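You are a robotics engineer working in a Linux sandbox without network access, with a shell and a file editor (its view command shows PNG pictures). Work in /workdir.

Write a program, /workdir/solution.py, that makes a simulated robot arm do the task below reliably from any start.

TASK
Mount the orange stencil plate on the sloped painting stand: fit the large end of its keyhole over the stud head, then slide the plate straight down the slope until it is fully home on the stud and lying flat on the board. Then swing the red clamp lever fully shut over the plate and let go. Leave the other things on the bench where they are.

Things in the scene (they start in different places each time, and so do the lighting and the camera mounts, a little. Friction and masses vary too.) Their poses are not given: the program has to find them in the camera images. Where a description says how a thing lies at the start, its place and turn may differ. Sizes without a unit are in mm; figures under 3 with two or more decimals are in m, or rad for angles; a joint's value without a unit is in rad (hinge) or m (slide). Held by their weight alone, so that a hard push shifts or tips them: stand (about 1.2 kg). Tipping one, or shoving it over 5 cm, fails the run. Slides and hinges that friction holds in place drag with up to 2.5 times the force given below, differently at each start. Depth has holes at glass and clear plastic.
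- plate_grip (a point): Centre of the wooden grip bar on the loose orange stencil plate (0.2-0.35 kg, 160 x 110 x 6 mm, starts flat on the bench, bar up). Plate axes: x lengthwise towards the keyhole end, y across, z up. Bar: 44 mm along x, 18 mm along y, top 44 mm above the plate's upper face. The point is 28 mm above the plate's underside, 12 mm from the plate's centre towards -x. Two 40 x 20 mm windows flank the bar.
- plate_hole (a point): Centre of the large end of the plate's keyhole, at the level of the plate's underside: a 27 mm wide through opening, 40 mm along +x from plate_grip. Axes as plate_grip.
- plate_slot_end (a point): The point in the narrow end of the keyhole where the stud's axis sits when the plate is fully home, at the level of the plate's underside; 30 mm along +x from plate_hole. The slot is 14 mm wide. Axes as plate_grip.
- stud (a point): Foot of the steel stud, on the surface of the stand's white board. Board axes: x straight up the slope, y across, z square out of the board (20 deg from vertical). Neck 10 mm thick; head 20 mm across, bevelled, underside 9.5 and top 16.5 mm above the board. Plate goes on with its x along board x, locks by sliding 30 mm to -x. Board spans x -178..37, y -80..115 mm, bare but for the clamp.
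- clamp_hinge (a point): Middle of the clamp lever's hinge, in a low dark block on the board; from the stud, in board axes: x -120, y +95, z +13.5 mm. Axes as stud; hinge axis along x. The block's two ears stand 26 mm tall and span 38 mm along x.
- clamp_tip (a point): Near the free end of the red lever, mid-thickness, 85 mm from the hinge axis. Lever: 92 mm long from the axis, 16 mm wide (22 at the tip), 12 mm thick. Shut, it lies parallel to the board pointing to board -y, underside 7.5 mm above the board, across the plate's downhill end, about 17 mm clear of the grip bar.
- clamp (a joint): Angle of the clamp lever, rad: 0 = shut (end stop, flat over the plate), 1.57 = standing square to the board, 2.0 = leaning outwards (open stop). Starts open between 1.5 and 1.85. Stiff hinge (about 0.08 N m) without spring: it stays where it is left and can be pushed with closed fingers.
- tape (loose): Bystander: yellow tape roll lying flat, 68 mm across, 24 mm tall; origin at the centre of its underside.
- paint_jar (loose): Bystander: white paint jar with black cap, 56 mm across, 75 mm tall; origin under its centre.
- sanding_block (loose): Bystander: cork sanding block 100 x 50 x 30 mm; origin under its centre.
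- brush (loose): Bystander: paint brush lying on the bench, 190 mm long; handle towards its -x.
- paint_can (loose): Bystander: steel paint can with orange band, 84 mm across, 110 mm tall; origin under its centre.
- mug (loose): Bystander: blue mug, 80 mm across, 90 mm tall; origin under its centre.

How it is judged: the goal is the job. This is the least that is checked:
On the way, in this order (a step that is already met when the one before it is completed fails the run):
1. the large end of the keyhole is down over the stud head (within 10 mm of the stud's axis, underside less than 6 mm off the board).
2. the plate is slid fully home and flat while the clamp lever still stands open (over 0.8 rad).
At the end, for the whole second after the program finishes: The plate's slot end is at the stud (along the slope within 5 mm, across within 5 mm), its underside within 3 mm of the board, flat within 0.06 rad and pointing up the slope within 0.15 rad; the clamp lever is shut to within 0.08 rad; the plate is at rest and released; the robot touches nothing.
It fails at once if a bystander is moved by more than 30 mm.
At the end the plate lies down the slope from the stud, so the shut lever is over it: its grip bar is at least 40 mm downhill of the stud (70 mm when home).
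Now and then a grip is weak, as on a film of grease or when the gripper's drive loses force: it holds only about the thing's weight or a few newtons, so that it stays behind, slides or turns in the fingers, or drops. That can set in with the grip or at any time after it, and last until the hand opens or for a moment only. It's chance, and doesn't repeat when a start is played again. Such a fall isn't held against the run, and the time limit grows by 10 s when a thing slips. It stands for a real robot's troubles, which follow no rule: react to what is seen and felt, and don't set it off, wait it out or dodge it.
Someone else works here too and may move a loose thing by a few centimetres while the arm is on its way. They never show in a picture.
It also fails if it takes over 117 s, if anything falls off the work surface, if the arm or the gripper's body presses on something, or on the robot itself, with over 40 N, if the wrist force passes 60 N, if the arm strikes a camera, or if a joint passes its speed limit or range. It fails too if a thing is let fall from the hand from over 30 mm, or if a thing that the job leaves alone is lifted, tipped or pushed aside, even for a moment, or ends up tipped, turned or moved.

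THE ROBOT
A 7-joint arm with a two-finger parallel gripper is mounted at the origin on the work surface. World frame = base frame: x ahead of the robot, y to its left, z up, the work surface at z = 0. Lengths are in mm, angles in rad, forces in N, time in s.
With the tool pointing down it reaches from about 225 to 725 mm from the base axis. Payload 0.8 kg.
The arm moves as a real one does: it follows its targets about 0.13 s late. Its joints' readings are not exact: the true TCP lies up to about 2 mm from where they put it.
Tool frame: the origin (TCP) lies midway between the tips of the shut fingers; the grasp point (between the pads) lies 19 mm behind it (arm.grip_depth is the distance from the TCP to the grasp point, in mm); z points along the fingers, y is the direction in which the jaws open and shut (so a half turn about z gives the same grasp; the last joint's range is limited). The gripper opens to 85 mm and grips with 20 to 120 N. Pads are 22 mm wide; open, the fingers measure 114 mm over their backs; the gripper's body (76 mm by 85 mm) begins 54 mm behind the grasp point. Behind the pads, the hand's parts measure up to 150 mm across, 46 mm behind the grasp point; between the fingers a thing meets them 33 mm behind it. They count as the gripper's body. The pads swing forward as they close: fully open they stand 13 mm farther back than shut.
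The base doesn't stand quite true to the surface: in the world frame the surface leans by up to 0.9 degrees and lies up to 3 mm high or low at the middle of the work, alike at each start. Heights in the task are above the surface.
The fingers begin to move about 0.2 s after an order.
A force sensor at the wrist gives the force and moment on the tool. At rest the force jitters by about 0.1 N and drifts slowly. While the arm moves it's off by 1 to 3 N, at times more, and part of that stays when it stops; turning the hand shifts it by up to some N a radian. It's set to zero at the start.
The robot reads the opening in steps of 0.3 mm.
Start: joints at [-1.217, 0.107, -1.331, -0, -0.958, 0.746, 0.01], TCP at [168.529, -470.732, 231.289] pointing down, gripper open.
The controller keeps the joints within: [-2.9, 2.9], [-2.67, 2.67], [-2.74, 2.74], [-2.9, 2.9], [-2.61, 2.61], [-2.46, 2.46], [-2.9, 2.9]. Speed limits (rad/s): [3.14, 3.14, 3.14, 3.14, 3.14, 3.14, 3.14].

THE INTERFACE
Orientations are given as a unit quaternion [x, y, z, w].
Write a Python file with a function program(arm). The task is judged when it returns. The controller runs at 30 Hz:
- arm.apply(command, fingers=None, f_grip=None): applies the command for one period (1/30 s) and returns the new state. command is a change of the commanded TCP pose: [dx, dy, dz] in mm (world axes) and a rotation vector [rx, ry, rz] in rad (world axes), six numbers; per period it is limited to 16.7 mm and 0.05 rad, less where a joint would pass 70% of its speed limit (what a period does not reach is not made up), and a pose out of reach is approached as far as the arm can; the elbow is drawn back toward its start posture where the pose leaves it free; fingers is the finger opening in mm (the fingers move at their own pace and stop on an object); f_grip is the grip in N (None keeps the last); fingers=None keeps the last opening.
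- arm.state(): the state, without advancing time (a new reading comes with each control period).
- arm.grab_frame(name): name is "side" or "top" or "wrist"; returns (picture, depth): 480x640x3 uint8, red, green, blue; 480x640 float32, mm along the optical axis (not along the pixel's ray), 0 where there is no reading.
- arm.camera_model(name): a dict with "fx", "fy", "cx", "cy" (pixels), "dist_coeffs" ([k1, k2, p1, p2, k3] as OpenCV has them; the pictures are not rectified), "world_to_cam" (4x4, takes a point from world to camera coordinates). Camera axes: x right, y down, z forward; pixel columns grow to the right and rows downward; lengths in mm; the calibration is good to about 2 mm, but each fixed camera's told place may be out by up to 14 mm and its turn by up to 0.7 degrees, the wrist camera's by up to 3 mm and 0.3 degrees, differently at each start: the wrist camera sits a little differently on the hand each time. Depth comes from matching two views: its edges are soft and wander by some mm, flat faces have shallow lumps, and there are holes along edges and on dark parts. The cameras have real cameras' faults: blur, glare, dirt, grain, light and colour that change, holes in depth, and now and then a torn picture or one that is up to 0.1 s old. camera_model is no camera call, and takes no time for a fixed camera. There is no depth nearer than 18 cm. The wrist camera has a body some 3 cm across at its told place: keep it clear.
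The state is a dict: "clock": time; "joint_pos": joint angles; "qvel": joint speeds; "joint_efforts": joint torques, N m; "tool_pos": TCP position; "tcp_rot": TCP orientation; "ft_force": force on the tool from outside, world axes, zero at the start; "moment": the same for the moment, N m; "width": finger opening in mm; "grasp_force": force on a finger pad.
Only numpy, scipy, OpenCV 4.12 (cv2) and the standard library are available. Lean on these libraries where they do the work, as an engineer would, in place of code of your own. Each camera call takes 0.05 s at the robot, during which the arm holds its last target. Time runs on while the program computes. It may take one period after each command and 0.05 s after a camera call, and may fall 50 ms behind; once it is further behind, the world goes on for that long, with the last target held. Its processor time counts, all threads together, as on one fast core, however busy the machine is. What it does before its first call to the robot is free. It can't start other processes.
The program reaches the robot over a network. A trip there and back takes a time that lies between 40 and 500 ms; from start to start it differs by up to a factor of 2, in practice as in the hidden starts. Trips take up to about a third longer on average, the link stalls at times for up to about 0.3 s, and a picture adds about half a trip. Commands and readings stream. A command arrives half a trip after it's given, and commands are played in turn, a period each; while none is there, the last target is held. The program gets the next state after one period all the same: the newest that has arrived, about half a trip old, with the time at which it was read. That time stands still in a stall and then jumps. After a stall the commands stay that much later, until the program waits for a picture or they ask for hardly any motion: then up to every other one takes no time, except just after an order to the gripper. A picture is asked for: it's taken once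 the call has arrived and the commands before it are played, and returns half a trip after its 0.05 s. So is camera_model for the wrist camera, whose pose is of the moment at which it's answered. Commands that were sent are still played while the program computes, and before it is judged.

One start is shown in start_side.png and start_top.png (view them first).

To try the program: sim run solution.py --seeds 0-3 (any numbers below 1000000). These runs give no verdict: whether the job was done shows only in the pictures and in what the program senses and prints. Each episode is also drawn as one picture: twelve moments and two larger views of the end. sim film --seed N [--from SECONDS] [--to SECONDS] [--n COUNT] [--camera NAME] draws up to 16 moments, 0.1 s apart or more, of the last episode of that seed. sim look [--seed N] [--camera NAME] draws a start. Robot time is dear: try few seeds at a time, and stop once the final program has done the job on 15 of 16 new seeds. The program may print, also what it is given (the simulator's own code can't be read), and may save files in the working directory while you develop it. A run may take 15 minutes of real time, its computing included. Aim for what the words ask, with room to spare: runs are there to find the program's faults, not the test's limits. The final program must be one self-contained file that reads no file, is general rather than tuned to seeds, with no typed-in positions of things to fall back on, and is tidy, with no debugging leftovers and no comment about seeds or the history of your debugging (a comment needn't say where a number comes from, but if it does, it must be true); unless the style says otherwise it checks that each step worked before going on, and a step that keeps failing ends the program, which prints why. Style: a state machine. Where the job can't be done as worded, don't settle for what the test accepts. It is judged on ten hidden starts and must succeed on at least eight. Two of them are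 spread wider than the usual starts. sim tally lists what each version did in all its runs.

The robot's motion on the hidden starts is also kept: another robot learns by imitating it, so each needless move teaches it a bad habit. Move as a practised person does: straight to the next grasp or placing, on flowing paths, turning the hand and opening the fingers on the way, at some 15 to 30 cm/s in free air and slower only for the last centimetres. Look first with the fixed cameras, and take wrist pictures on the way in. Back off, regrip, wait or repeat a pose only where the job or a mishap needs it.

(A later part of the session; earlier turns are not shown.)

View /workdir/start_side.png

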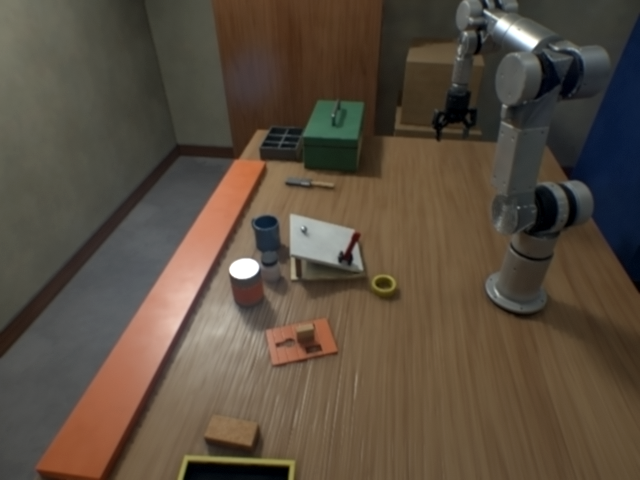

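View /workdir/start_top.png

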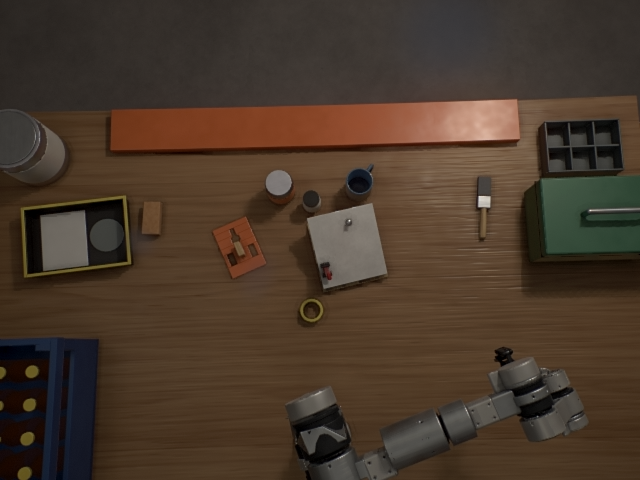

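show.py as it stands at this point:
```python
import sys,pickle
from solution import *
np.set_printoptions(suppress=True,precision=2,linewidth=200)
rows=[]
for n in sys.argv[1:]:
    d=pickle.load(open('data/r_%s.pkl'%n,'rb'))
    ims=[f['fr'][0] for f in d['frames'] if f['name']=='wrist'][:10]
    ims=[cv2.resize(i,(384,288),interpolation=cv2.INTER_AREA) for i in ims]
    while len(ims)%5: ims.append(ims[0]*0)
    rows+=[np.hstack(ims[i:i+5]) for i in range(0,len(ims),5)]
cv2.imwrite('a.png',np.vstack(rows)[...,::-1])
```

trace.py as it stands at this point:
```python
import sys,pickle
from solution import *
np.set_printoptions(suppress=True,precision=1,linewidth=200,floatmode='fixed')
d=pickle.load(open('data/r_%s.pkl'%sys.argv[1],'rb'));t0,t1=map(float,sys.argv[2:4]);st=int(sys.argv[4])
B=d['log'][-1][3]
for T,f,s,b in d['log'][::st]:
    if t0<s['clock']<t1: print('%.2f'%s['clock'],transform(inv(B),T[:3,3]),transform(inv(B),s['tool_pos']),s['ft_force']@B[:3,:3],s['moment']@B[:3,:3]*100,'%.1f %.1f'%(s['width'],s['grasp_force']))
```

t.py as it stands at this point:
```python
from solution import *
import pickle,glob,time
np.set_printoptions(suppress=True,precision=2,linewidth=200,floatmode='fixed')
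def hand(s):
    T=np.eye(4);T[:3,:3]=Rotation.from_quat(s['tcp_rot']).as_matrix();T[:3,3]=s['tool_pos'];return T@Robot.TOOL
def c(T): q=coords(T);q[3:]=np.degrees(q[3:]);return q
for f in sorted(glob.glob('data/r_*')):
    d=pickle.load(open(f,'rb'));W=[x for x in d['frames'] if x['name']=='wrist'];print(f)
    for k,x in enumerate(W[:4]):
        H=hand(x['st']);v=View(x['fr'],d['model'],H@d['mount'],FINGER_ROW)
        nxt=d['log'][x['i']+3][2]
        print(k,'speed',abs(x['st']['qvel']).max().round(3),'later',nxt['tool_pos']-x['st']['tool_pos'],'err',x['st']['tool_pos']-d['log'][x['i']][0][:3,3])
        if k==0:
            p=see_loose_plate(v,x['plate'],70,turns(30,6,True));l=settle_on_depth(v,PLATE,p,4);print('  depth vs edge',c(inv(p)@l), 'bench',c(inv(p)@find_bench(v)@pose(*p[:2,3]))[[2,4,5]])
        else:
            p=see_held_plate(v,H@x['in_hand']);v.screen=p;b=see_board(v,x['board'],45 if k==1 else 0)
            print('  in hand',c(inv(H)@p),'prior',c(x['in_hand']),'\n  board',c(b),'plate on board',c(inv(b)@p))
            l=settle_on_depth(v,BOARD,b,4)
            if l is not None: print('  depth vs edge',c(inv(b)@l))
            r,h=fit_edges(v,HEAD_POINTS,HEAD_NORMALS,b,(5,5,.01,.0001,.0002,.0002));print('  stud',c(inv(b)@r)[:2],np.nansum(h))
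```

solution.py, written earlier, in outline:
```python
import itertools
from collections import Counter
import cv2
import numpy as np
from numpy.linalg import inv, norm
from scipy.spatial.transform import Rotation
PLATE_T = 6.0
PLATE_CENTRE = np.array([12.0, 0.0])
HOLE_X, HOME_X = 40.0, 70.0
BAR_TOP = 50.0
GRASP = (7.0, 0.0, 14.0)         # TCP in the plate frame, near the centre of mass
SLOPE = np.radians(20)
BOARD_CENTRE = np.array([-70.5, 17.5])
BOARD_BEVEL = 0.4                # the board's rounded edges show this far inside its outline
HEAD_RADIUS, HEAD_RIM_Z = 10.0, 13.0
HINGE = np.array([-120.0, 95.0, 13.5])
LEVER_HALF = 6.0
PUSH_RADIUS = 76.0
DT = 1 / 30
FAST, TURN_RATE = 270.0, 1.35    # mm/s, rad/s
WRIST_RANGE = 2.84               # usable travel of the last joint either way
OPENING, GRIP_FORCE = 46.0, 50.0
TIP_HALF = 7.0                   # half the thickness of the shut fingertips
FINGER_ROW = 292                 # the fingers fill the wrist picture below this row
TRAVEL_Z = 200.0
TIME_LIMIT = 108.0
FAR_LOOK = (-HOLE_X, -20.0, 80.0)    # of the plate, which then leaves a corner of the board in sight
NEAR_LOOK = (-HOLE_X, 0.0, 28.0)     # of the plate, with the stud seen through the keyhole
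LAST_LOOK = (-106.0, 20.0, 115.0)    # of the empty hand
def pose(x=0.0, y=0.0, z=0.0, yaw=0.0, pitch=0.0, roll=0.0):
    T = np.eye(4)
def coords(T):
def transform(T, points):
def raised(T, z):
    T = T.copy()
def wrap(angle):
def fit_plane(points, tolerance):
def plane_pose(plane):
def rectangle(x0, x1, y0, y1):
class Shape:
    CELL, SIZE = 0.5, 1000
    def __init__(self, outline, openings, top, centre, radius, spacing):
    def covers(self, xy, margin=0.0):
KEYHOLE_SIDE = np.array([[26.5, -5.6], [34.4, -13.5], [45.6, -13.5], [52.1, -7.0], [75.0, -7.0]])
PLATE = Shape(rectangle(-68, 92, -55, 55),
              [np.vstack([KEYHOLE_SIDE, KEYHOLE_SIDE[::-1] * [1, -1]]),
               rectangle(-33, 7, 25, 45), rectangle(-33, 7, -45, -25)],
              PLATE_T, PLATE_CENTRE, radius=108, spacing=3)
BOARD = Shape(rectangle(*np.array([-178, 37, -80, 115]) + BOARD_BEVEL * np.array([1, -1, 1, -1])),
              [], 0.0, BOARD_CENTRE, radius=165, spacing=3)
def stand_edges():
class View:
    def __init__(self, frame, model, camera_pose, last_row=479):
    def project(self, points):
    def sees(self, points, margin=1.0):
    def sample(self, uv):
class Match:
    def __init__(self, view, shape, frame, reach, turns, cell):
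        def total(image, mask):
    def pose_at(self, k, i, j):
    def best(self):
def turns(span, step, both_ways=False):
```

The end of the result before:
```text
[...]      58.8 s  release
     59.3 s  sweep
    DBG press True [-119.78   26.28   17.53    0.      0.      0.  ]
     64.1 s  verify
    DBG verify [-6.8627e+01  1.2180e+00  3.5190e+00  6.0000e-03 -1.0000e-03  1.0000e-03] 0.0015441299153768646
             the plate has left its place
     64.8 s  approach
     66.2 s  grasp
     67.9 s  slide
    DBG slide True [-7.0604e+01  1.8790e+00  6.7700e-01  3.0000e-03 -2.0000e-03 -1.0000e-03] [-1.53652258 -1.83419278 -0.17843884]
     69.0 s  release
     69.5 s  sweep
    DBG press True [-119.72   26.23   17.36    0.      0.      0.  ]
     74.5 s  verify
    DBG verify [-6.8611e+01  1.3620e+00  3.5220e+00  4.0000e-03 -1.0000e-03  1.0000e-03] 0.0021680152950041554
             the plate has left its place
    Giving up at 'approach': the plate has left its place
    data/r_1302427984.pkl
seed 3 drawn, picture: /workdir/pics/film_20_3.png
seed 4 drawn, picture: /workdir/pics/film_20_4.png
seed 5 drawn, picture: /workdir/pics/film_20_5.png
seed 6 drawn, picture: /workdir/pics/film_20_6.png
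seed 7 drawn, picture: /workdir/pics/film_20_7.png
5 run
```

```bash
cd /workdir; python3 show.py 1302427984 1117602789 1123330136 1128035013; python3 trace.py 1302427984 24.4 28 3; python3 trace.py 1117602789 11.3 15.6 3
```

View /workdir/a.png

```text
24.46 [-85.9  -1.8  96.6] [-86.1  -1.5  97.0] [-1.1  0.0  0.2] [ 0.9 26.7  1.0] 45.9 0.0
24.56 [-83.2  -1.9  91.1] [-86.1  -1.5  97.0] [-1.1  0.2  0.3] [ 2.6 27.4 -0.4] 45.9 0.0
24.66 [-77.7  -2.0  79.3] [-86.2  -1.5  96.8] [-1.0  0.0  0.3] [ 3.1 27.8 -0.5] 45.9 0.0
24.76 [-74.0  -2.0  66.9] [-86.2  -1.5  96.6] [-1.3  0.3  0.8] [ 2.6 29.2  0.2] 45.9 0.0
24.85 [-73.4  -2.0  55.7] [-84.2  -1.9  94.5] [-1.7  0.7  1.6] [ 2.4 29.7  0.3] 45.9 0.0
24.95 [-73.4  -2.0  44.7] [-79.4  -2.2  85.6] [-0.2 -0.1  0.9] [ 2.8 26.1  1.9] 45.9 0.0
25.06 [-73.4  -2.0  34.6] [-76.2  -1.7  71.3] [-1.9 -0.3 -0.5] [ 3.9 25.2  0.6] 45.9 0.0
25.16 [-73.4  -2.0  27.5] [-74.7  -1.5  59.4] [-1.6  0.1  0.1] [ 3.7 25.5  0.2] 45.9 0.0
25.25 [-73.4  -2.0  23.1] [-73.7  -1.7  49.8] [-0.8  0.5  1.5] [ 2.8 27.2 -0.1] 45.9 0.0
25.36 [-73.4  -2.0  21.3] [-72.2  -1.9  39.3] [-0.2  0.7  0.0] [ 3.3 26.1  0.1] 45.9 0.0
25.45 [-73.4  -2.0  21.2] [-72.4  -1.9  31.5] [ 0.1 -0.1 -0.2] [ 3.3 26.6  0.0] 45.9 0.0
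25.56 [-73.4  -2.0  21.2] [-73.2  -1.7  25.0] [-0.9 -0.3 -0.2] [ 2.2 27.9 -0.0] 45.9 0.0
25.66 [-73.4  -2.0  21.2] [-73.2  -1.8  22.0] [-0.6 -0.3  0.5] [ 2.4 26.8  0.8] 45.9 0.0
25.76 [-73.4  -2.0  21.2] [-73.0  -1.8  21.4] [-0.9  0.1  0.3] [ 1.4 27.0  0.5] 45.9 0.0
25.86 [-73.4  -2.0  21.2] [-72.7  -1.8  21.5] [-0.9  0.3  0.2] [ 2.1 27.8  0.6] 45.3 0.0
25.96 [-73.4  -2.0  21.2] [-72.9  -1.8  21.3] [-1.1  0.2  0.1] [ 2.2 27.9 -0.4] 31.6 0.0
26.05 [-73.4  -2.0  21.2] [-72.9  -2.1  21.3] [-1.1 -1.5  6.4] [44.1 30.0 -0.8] 17.8 9.9
26.16 [-73.4  -2.0  21.2] [-72.9  -2.2  21.4] [-1.1 -0.8  1.2] [ 2.3 33.9 -1.1] 17.2 50.3
26.26 [-73.2  -1.8  20.2] [-72.9  -2.2  21.4] [-1.3 -0.6  2.7] [ 4.9 37.2  0.2] 17.2 50.7
26.36 [-72.9  -1.3  18.4] [-72.9  -2.2  21.4] [-1.6 -0.3  3.7] [ 7.6 40.0 -1.0] 17.2 50.8
26.46 [-72.4  -1.1  17.6] [-72.9  -2.2  21.4] [-1.8 -0.2  4.5] [ 8.9 43.5 -2.3] 17.2 50.9
26.56 [-72.3  -1.1  17.5] [-72.9  -2.2  21.4] [-2.8 -0.6  9.0] [ 5.8 58.5 -2.6] 17.2 51.6
26.66 [-72.3  -1.1  17.5] [-72.8  -2.2  21.3] [-3.8 -1.4 16.8] [ 1.3 76.8  1.8] 17.2 52.6
27.20 [-72.3  -1.1  17.5] [-71.1  -1.9  20.7] [-3.2 -1.2 18.9] [ 5.9 85.9  5.3] 17.2 53.0
27.30 [-72.3  -1.1  17.5] [-71.1  -1.9  20.7] [-3.2 -1.1 18.8] [ 5.6 84.8  5.4] 17.2 53.0
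27.40 [-72.3  -1.1  17.5] [-71.1  -1.9  20.7] [-3.1 -1.1 18.9] [ 4.5 85.6  5.8] 17.2 53.0
27.50 [-72.3  -1.1  17.5] [-71.1  -1.9  20.7] [-3.2 -1.0 18.9] [ 4.4 84.8  6.3] 17.2 53.0
27.59 [-72.3  -1.1  17.5] [-71.1  -1.9  20.7] [-3.2 -1.1 18.8] [ 4.3 85.8  6.9] 17.2 53.0
27.70 [-72.3  -1.1  17.7] [-75.3  -0.1  15.4] [-2.6  0.6 -0.7] [ 6.7 43.6 -0.1] 31.9 0.0
27.79 [-72.3  -1.1  22.4] [-72.3  -0.9  16.3] [ 0.3 -0.5  0.6] [ 0.9 17.4  1.8] 37.9 0.0
27.90 [-72.3  -1.1  37.7] [-74.2  -0.4  15.3] [-1.0 -0.2 -0.3] [ 2.4 28.1  0.2] 37.9 0.0
11.32 [-33.8  -2.1  41.7] [-32.8  -1.6  41.9] [-0.1 -0.1 -2.2] [ 2.7 38.4  0.3] 17.5 49.8
11.42 [-33.7  -2.1  40.7] [-33.3  -1.9  41.6] [-0.4 -0.2 -2.3] [ 0.1 42.1 -1.2] 17.5 49.8
11.52 [-33.4  -1.8  37.1] [-32.8  -1.6  41.9] [ 0.1  0.2 -2.3] [ 2.1 36.9 -0.5] 17.5 49.8
11.62 [-33.1  -1.6  33.5] [-33.1  -1.8  41.6] [-0.4 -0.1 -2.5] [ 0.9 40.8  1.0] 17.5 49.8
11.72 [-33.1  -1.6  31.0] [-32.3  -1.7  41.8] [-0.1  0.3 -2.5] [ 1.1 40.8  0.7] 17.5 49.8
11.82 [-33.1  -1.6  28.6] [-30.1  -0.5  40.5] [ 0.8 -0.1 -1.8] [ 3.6 33.3  1.3] 17.5 49.7
11.92 [-33.1  -1.6  26.2] [-31.9  -1.0  35.7] [-0.4 -0.4 -1.5] [ 2.6 40.7  0.1] 17.5 49.7
12.02 [-33.1  -1.6  23.8] [-33.4  -1.8  31.6] [-0.1 -0.9 -2.2] [-0.2 42.6 -0.4] 17.5 49.7
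12.12 [-33.1  -1.6  21.4] [-32.6  -0.4  29.7] [ 0.2 -0.0 -2.4] [ 5.0 39.0  1.0] 17.5 49.7
12.22 [-33.1  -1.6  19.0] [-32.5  -0.4  27.4] [-0.1 -0.1 -2.3] [ 3.9 39.2 -0.2] 17.5 49.7
12.32 [-33.1  -1.6  16.6] [-32.9  -1.0  24.6] [-0.3  0.0 -1.8] [ 1.5 41.4 -1.5] 17.5 49.7
12.42 [-33.1  -1.6  14.9] [-32.7  -1.1  22.2] [-0.2 -0.4 -2.2] [ 3.5 40.4  1.7] 17.5 49.7
12.52 [-33.1  -1.6  13.9] [-32.5  -1.2  19.8] [ 0.2 -0.4 -2.3] [ 2.0 40.5  0.7] 17.5 49.7
12.62 [-33.1  -1.6  13.0] [-32.6  -1.4  17.3] [ 0.0  0.1 -2.1] [ 1.5 40.4 -1.0] 17.5 49.7
12.72 [-33.1  -1.6  12.8] [-32.7  -1.5  15.4] [ 0.2 -0.7  1.5] [12.8 67.0 -0.1] 17.5 50.3
12.82 [-33.1  -1.6  13.0] [-32.4  -1.3  15.3] [-0.1 -1.1  4.2] [ 5.7 94.6 10.7] 17.5 50.7
12.92 [-32.9  -1.6  14.5] [-32.3  -1.2  15.1] [-0.9 -2.0  7.8] [  4.5 127.0  13.1] 17.5 51.1
13.02 [-34.3  -1.6  15.6] [-32.1  -1.2  14.9] [-0.3 -1.8 10.0] [  0.4 121.8  11.9] 17.5 51.6
13.12 [-37.6  -1.6  15.6] [-32.1  -1.2  14.9] [-0.6 -2.0  8.8] [ -2.2 123.3  12.9] 17.5 51.4
13.22 [-41.1  -1.6  15.6] [-32.1  -1.2  14.9] [-0.7 -1.7  8.2] [  2.1 125.2  12.0] 17.5 51.3
13.32 [-44.6  -1.6  15.7] [-32.2  -1.2  15.1] [-0.1 -0.9  5.0] [-0.5 91.3 11.8] 17.5 50.8
13.42 [-48.1  -1.6  15.7] [-32.8  -1.1  15.6] [ 1.9 -0.2  2.8] [-10.4  41.1   3.4] 17.5 50.5
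13.52 [-51.6  -1.6  15.7] [-37.7  -0.8  15.4] [ 1.5 -0.2  3.0] [ 3.9 49.4  0.5] 17.5 50.5
13.62 [-55.1  -1.6  15.7] [-41.9  -0.9  15.4] [0.7 0.5 1.8] [ 7.6 44.9 -0.3] 17.5 50.3
13.72 [-58.5  -1.6  15.7] [-46.1  -1.0  15.3] [ 0.7 -0.3  1.7] [14.6 47.9 -2.3] 17.5 50.4
13.82 [-60.7  -1.6  15.7] [-49.8  -1.1  15.3] [ 1.3 -0.5  0.9] [15.3 46.8 -2.5] 17.5 50.3
13.92 [-62.0  -1.6  15.7] [-53.4  -1.2  15.3] [ 0.9 -0.2  0.7] [14.8 47.3 -2.1] 17.5 50.2
14.02 [-63.2  -1.6  15.7] [-57.0  -1.3  15.3] [ 0.5 -0.1  1.6] [14.6 46.3 -2.3] 17.5 50.2
14.12 [-63.8  -1.5  15.7] [-59.8  -1.4  15.3] [0.9 0.3 0.3] [15.8 47.9 -2.4] 17.5 50.2
14.22 [-63.8  -1.5  15.7] [-61.1  -1.4  15.4] [ 0.7 -0.2  0.2] [12.1 43.9 -1.6] 17.5 50.2
14.32 [-63.8  -1.5  15.7] [-62.3  -1.4  15.4] [ 0.5 -0.1 -0.0] [13.6 44.0 -1.9] 17.5 50.2
14.84 [-63.8  -1.5  15.7] [-63.2  -1.4  15.4] [ 0.8 -0.1 -0.2] [11.4 40.9 -1.4] 17.5 50.1
14.94 [-63.8  -1.5  15.7] [-63.2  -1.4  15.5] [ 0.8 -0.2 -0.5] [10.3 39.9 -0.3] 17.5 50.1
15.04 [-63.8  -1.5  15.7] [-63.2  -1.4  15.5] [ 0.9 -0.2 -0.5] [ 9.4 37.0 -0.4] 17.5 50.1
15.14 [-63.8  -1.5  15.7] [-63.3  -1.4  15.4] [ 0.9 -0.1 -0.7] [ 8.9 37.1  0.0] 17.5 50.0
15.24 [-63.8  -1.5  15.7] [-63.2  -1.4  15.4] [ 0.7 -0.2 -0.3] [ 2.8 25.1  2.0] 18.9 0.0
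15.34 [-63.8  -1.5  15.8] [-62.9  -1.2  15.7] [ 1.1 -0.2 -0.1] [ 2.5 22.9  1.4] 33.3 0.0
15.44 [-63.8  -1.5  20.5] [-63.1  -1.3  15.6] [ 0.7 -0.1 -0.1] [ 2.5 24.8 -1.0] 37.9 0.0
15.54 [-63.8  -1.5  35.8] [-62.9  -1.2  15.7] [ 0.9 -0.4 -0.1] [ 1.5 23.3  1.3] 37.9 0.0
```

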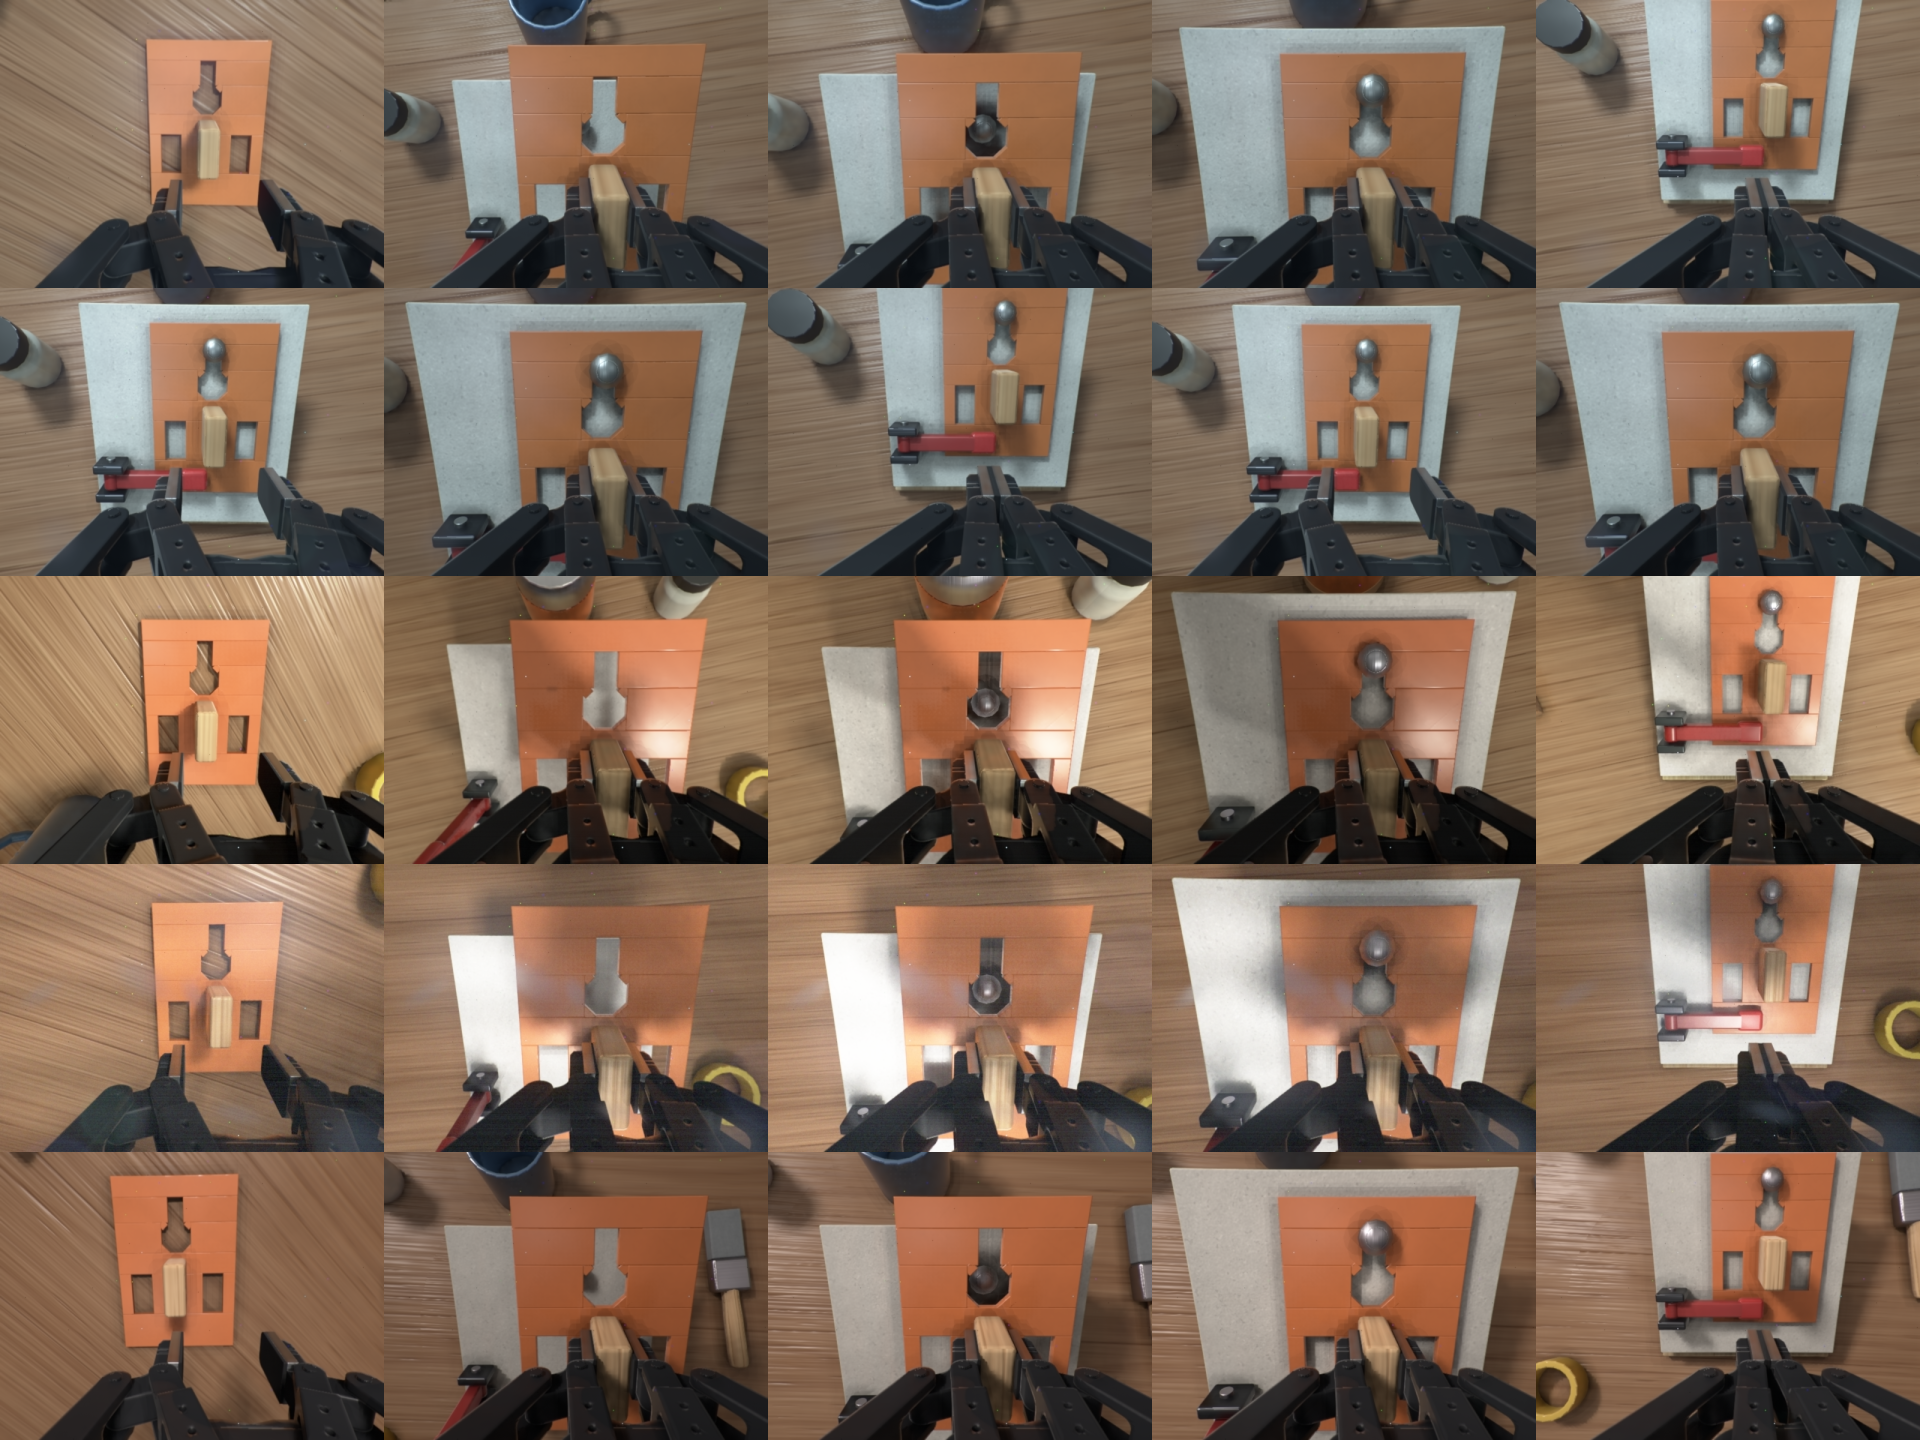

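```bash
cd /workdir; cat > lib.py <<'E'
from solution import *
import pickle,glob,time,sys
np.set_printoptions(suppress=True,precision=2,linewidth=200,floatmode='fixed')
def hand(s):
    T=np.eye(4);T[:3,:3]=Rotation.from_quat(s['tcp_rot']).as_matrix();T[:3,3]=s['tool_pos'];return T@Robot.TOOL
def c(T): q=coords(T);q[3:]=np.degrees(q[3:]);return q
def load(n):
    d=pickle.load(open(n if '/' in str(n) else 'data/r_%s.pkl'%n,'rb'));W=[x for x in d['frames'] if x['name']=='wrist']
    for x in W: x['H']=hand(x['st']);x['v']=View(x['fr'],d['model'],x['H']@d['mount'],FINGER_ROW)
    return d,W
def draw(x,items,s=3):
    im=cv2.resize(x['fr'][0],None,fx=s,fy=s,interpolation=cv2.INTER_CUBIC)
    for T,P,col in items:
        for u in (x['v'].project(transform(T,P))+.5)*s-.5: cv2.circle(im,tuple(np.round(u).astype(int).tolist()),1,col,-1)
    return im
E
cat > t.py <<'E'
from lib import *
for f in sorted(glob.glob('data/r_1*')):
  d,W=load(f)
  for k in ([4,7,10] if len(W)>8 else [4]):
    x=W[k];v=x['v'];g=x['board']@pose(-70)
    p=fit_lying_plate(v,g);v.screen=p;b=see_board(v,x['board'],0)
    lp=settle_on_depth(v,PLATE,p,4);lb=settle_on_depth(v,BOARD,b,3)
    print(f,k,'plate',c(inv(x['board'])@p),'depth',c(inv(p)@lp)[[2,4,5]],'board',c(inv(x['board'])@b),'depth',c(inv(b)@lb)[[2,4,5]])
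    if k==7: cv2.imwrite('a.png',draw(x,[(p,plate_edges(v,p)[0],(0,255,0)),(b,stand_edges()[0],(0,0,255))])[:950,450:1750,::-1])
E
python3 t.py
```

View /workdir/a.png

```text
data/r_1117602789.pkl 4 plate [-69.30  -0.20   0.26  -0.17  -0.09   0.10] depth [ 0.54  0.04 -0.02] board [ 0.60  0.14  0.64 -0.02 -0.02 -0.01] depth [ 0.22 -0.03  0.10]
data/r_1122923538.pkl 4 plate [-70.31  -1.48  -0.29  -0.12  -0.03   0.08] depth [ 1.87 -0.04 -0.02] board [-0.19 -0.76  0.54 -0.09 -0.01 -0.02] depth [ 1.18 -0.09 -0.01]
data/r_1123330136.pkl 4 plate [-69.36  -0.17   1.21   0.02  -0.15   0.14] depth [-0.93 -0.01 -0.00] board [ 0.53 -0.10  0.43 -0.10 -0.03  0.01] depth [ 0.03 -0.13  0.09]
data/r_1128035013.pkl 4 plate [-70.37  -0.51   0.10  -0.05  -0.00  -0.02] depth [ 0.91 -0.01 -0.02] board [-0.43 -0.33  0.34 -0.04  0.01 -0.00] depth [ 0.69 -0.01 -0.04]
data/r_1302427984.pkl 4 plate [-69.20  -1.38   2.23   0.46  -0.02   0.11] depth [-1.64 -0.01  0.04] board [-1.25 -0.69  0.45 -0.01  0.00  0.01] depth [ 0.19 -0.08  0.06]
data/r_1302427984.pkl 7 plate [-67.17  -0.77   3.60   0.17   0.00   0.06] depth [-3.29 -0.03  0.01] board [ 1.13 -0.81 -0.11 -0.06  0.01 -0.02] depth [ 0.11 -0.02  0.03]
data/r_1302427984.pkl 10 plate [-69.67   0.07   3.65   0.33   0.06   0.05] depth [-3.12 -0.00  0.02] board [-1.12 -0.47  0.22 -0.02  0.02 -0.02] depth [-0.01  0.05  0.05]
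```

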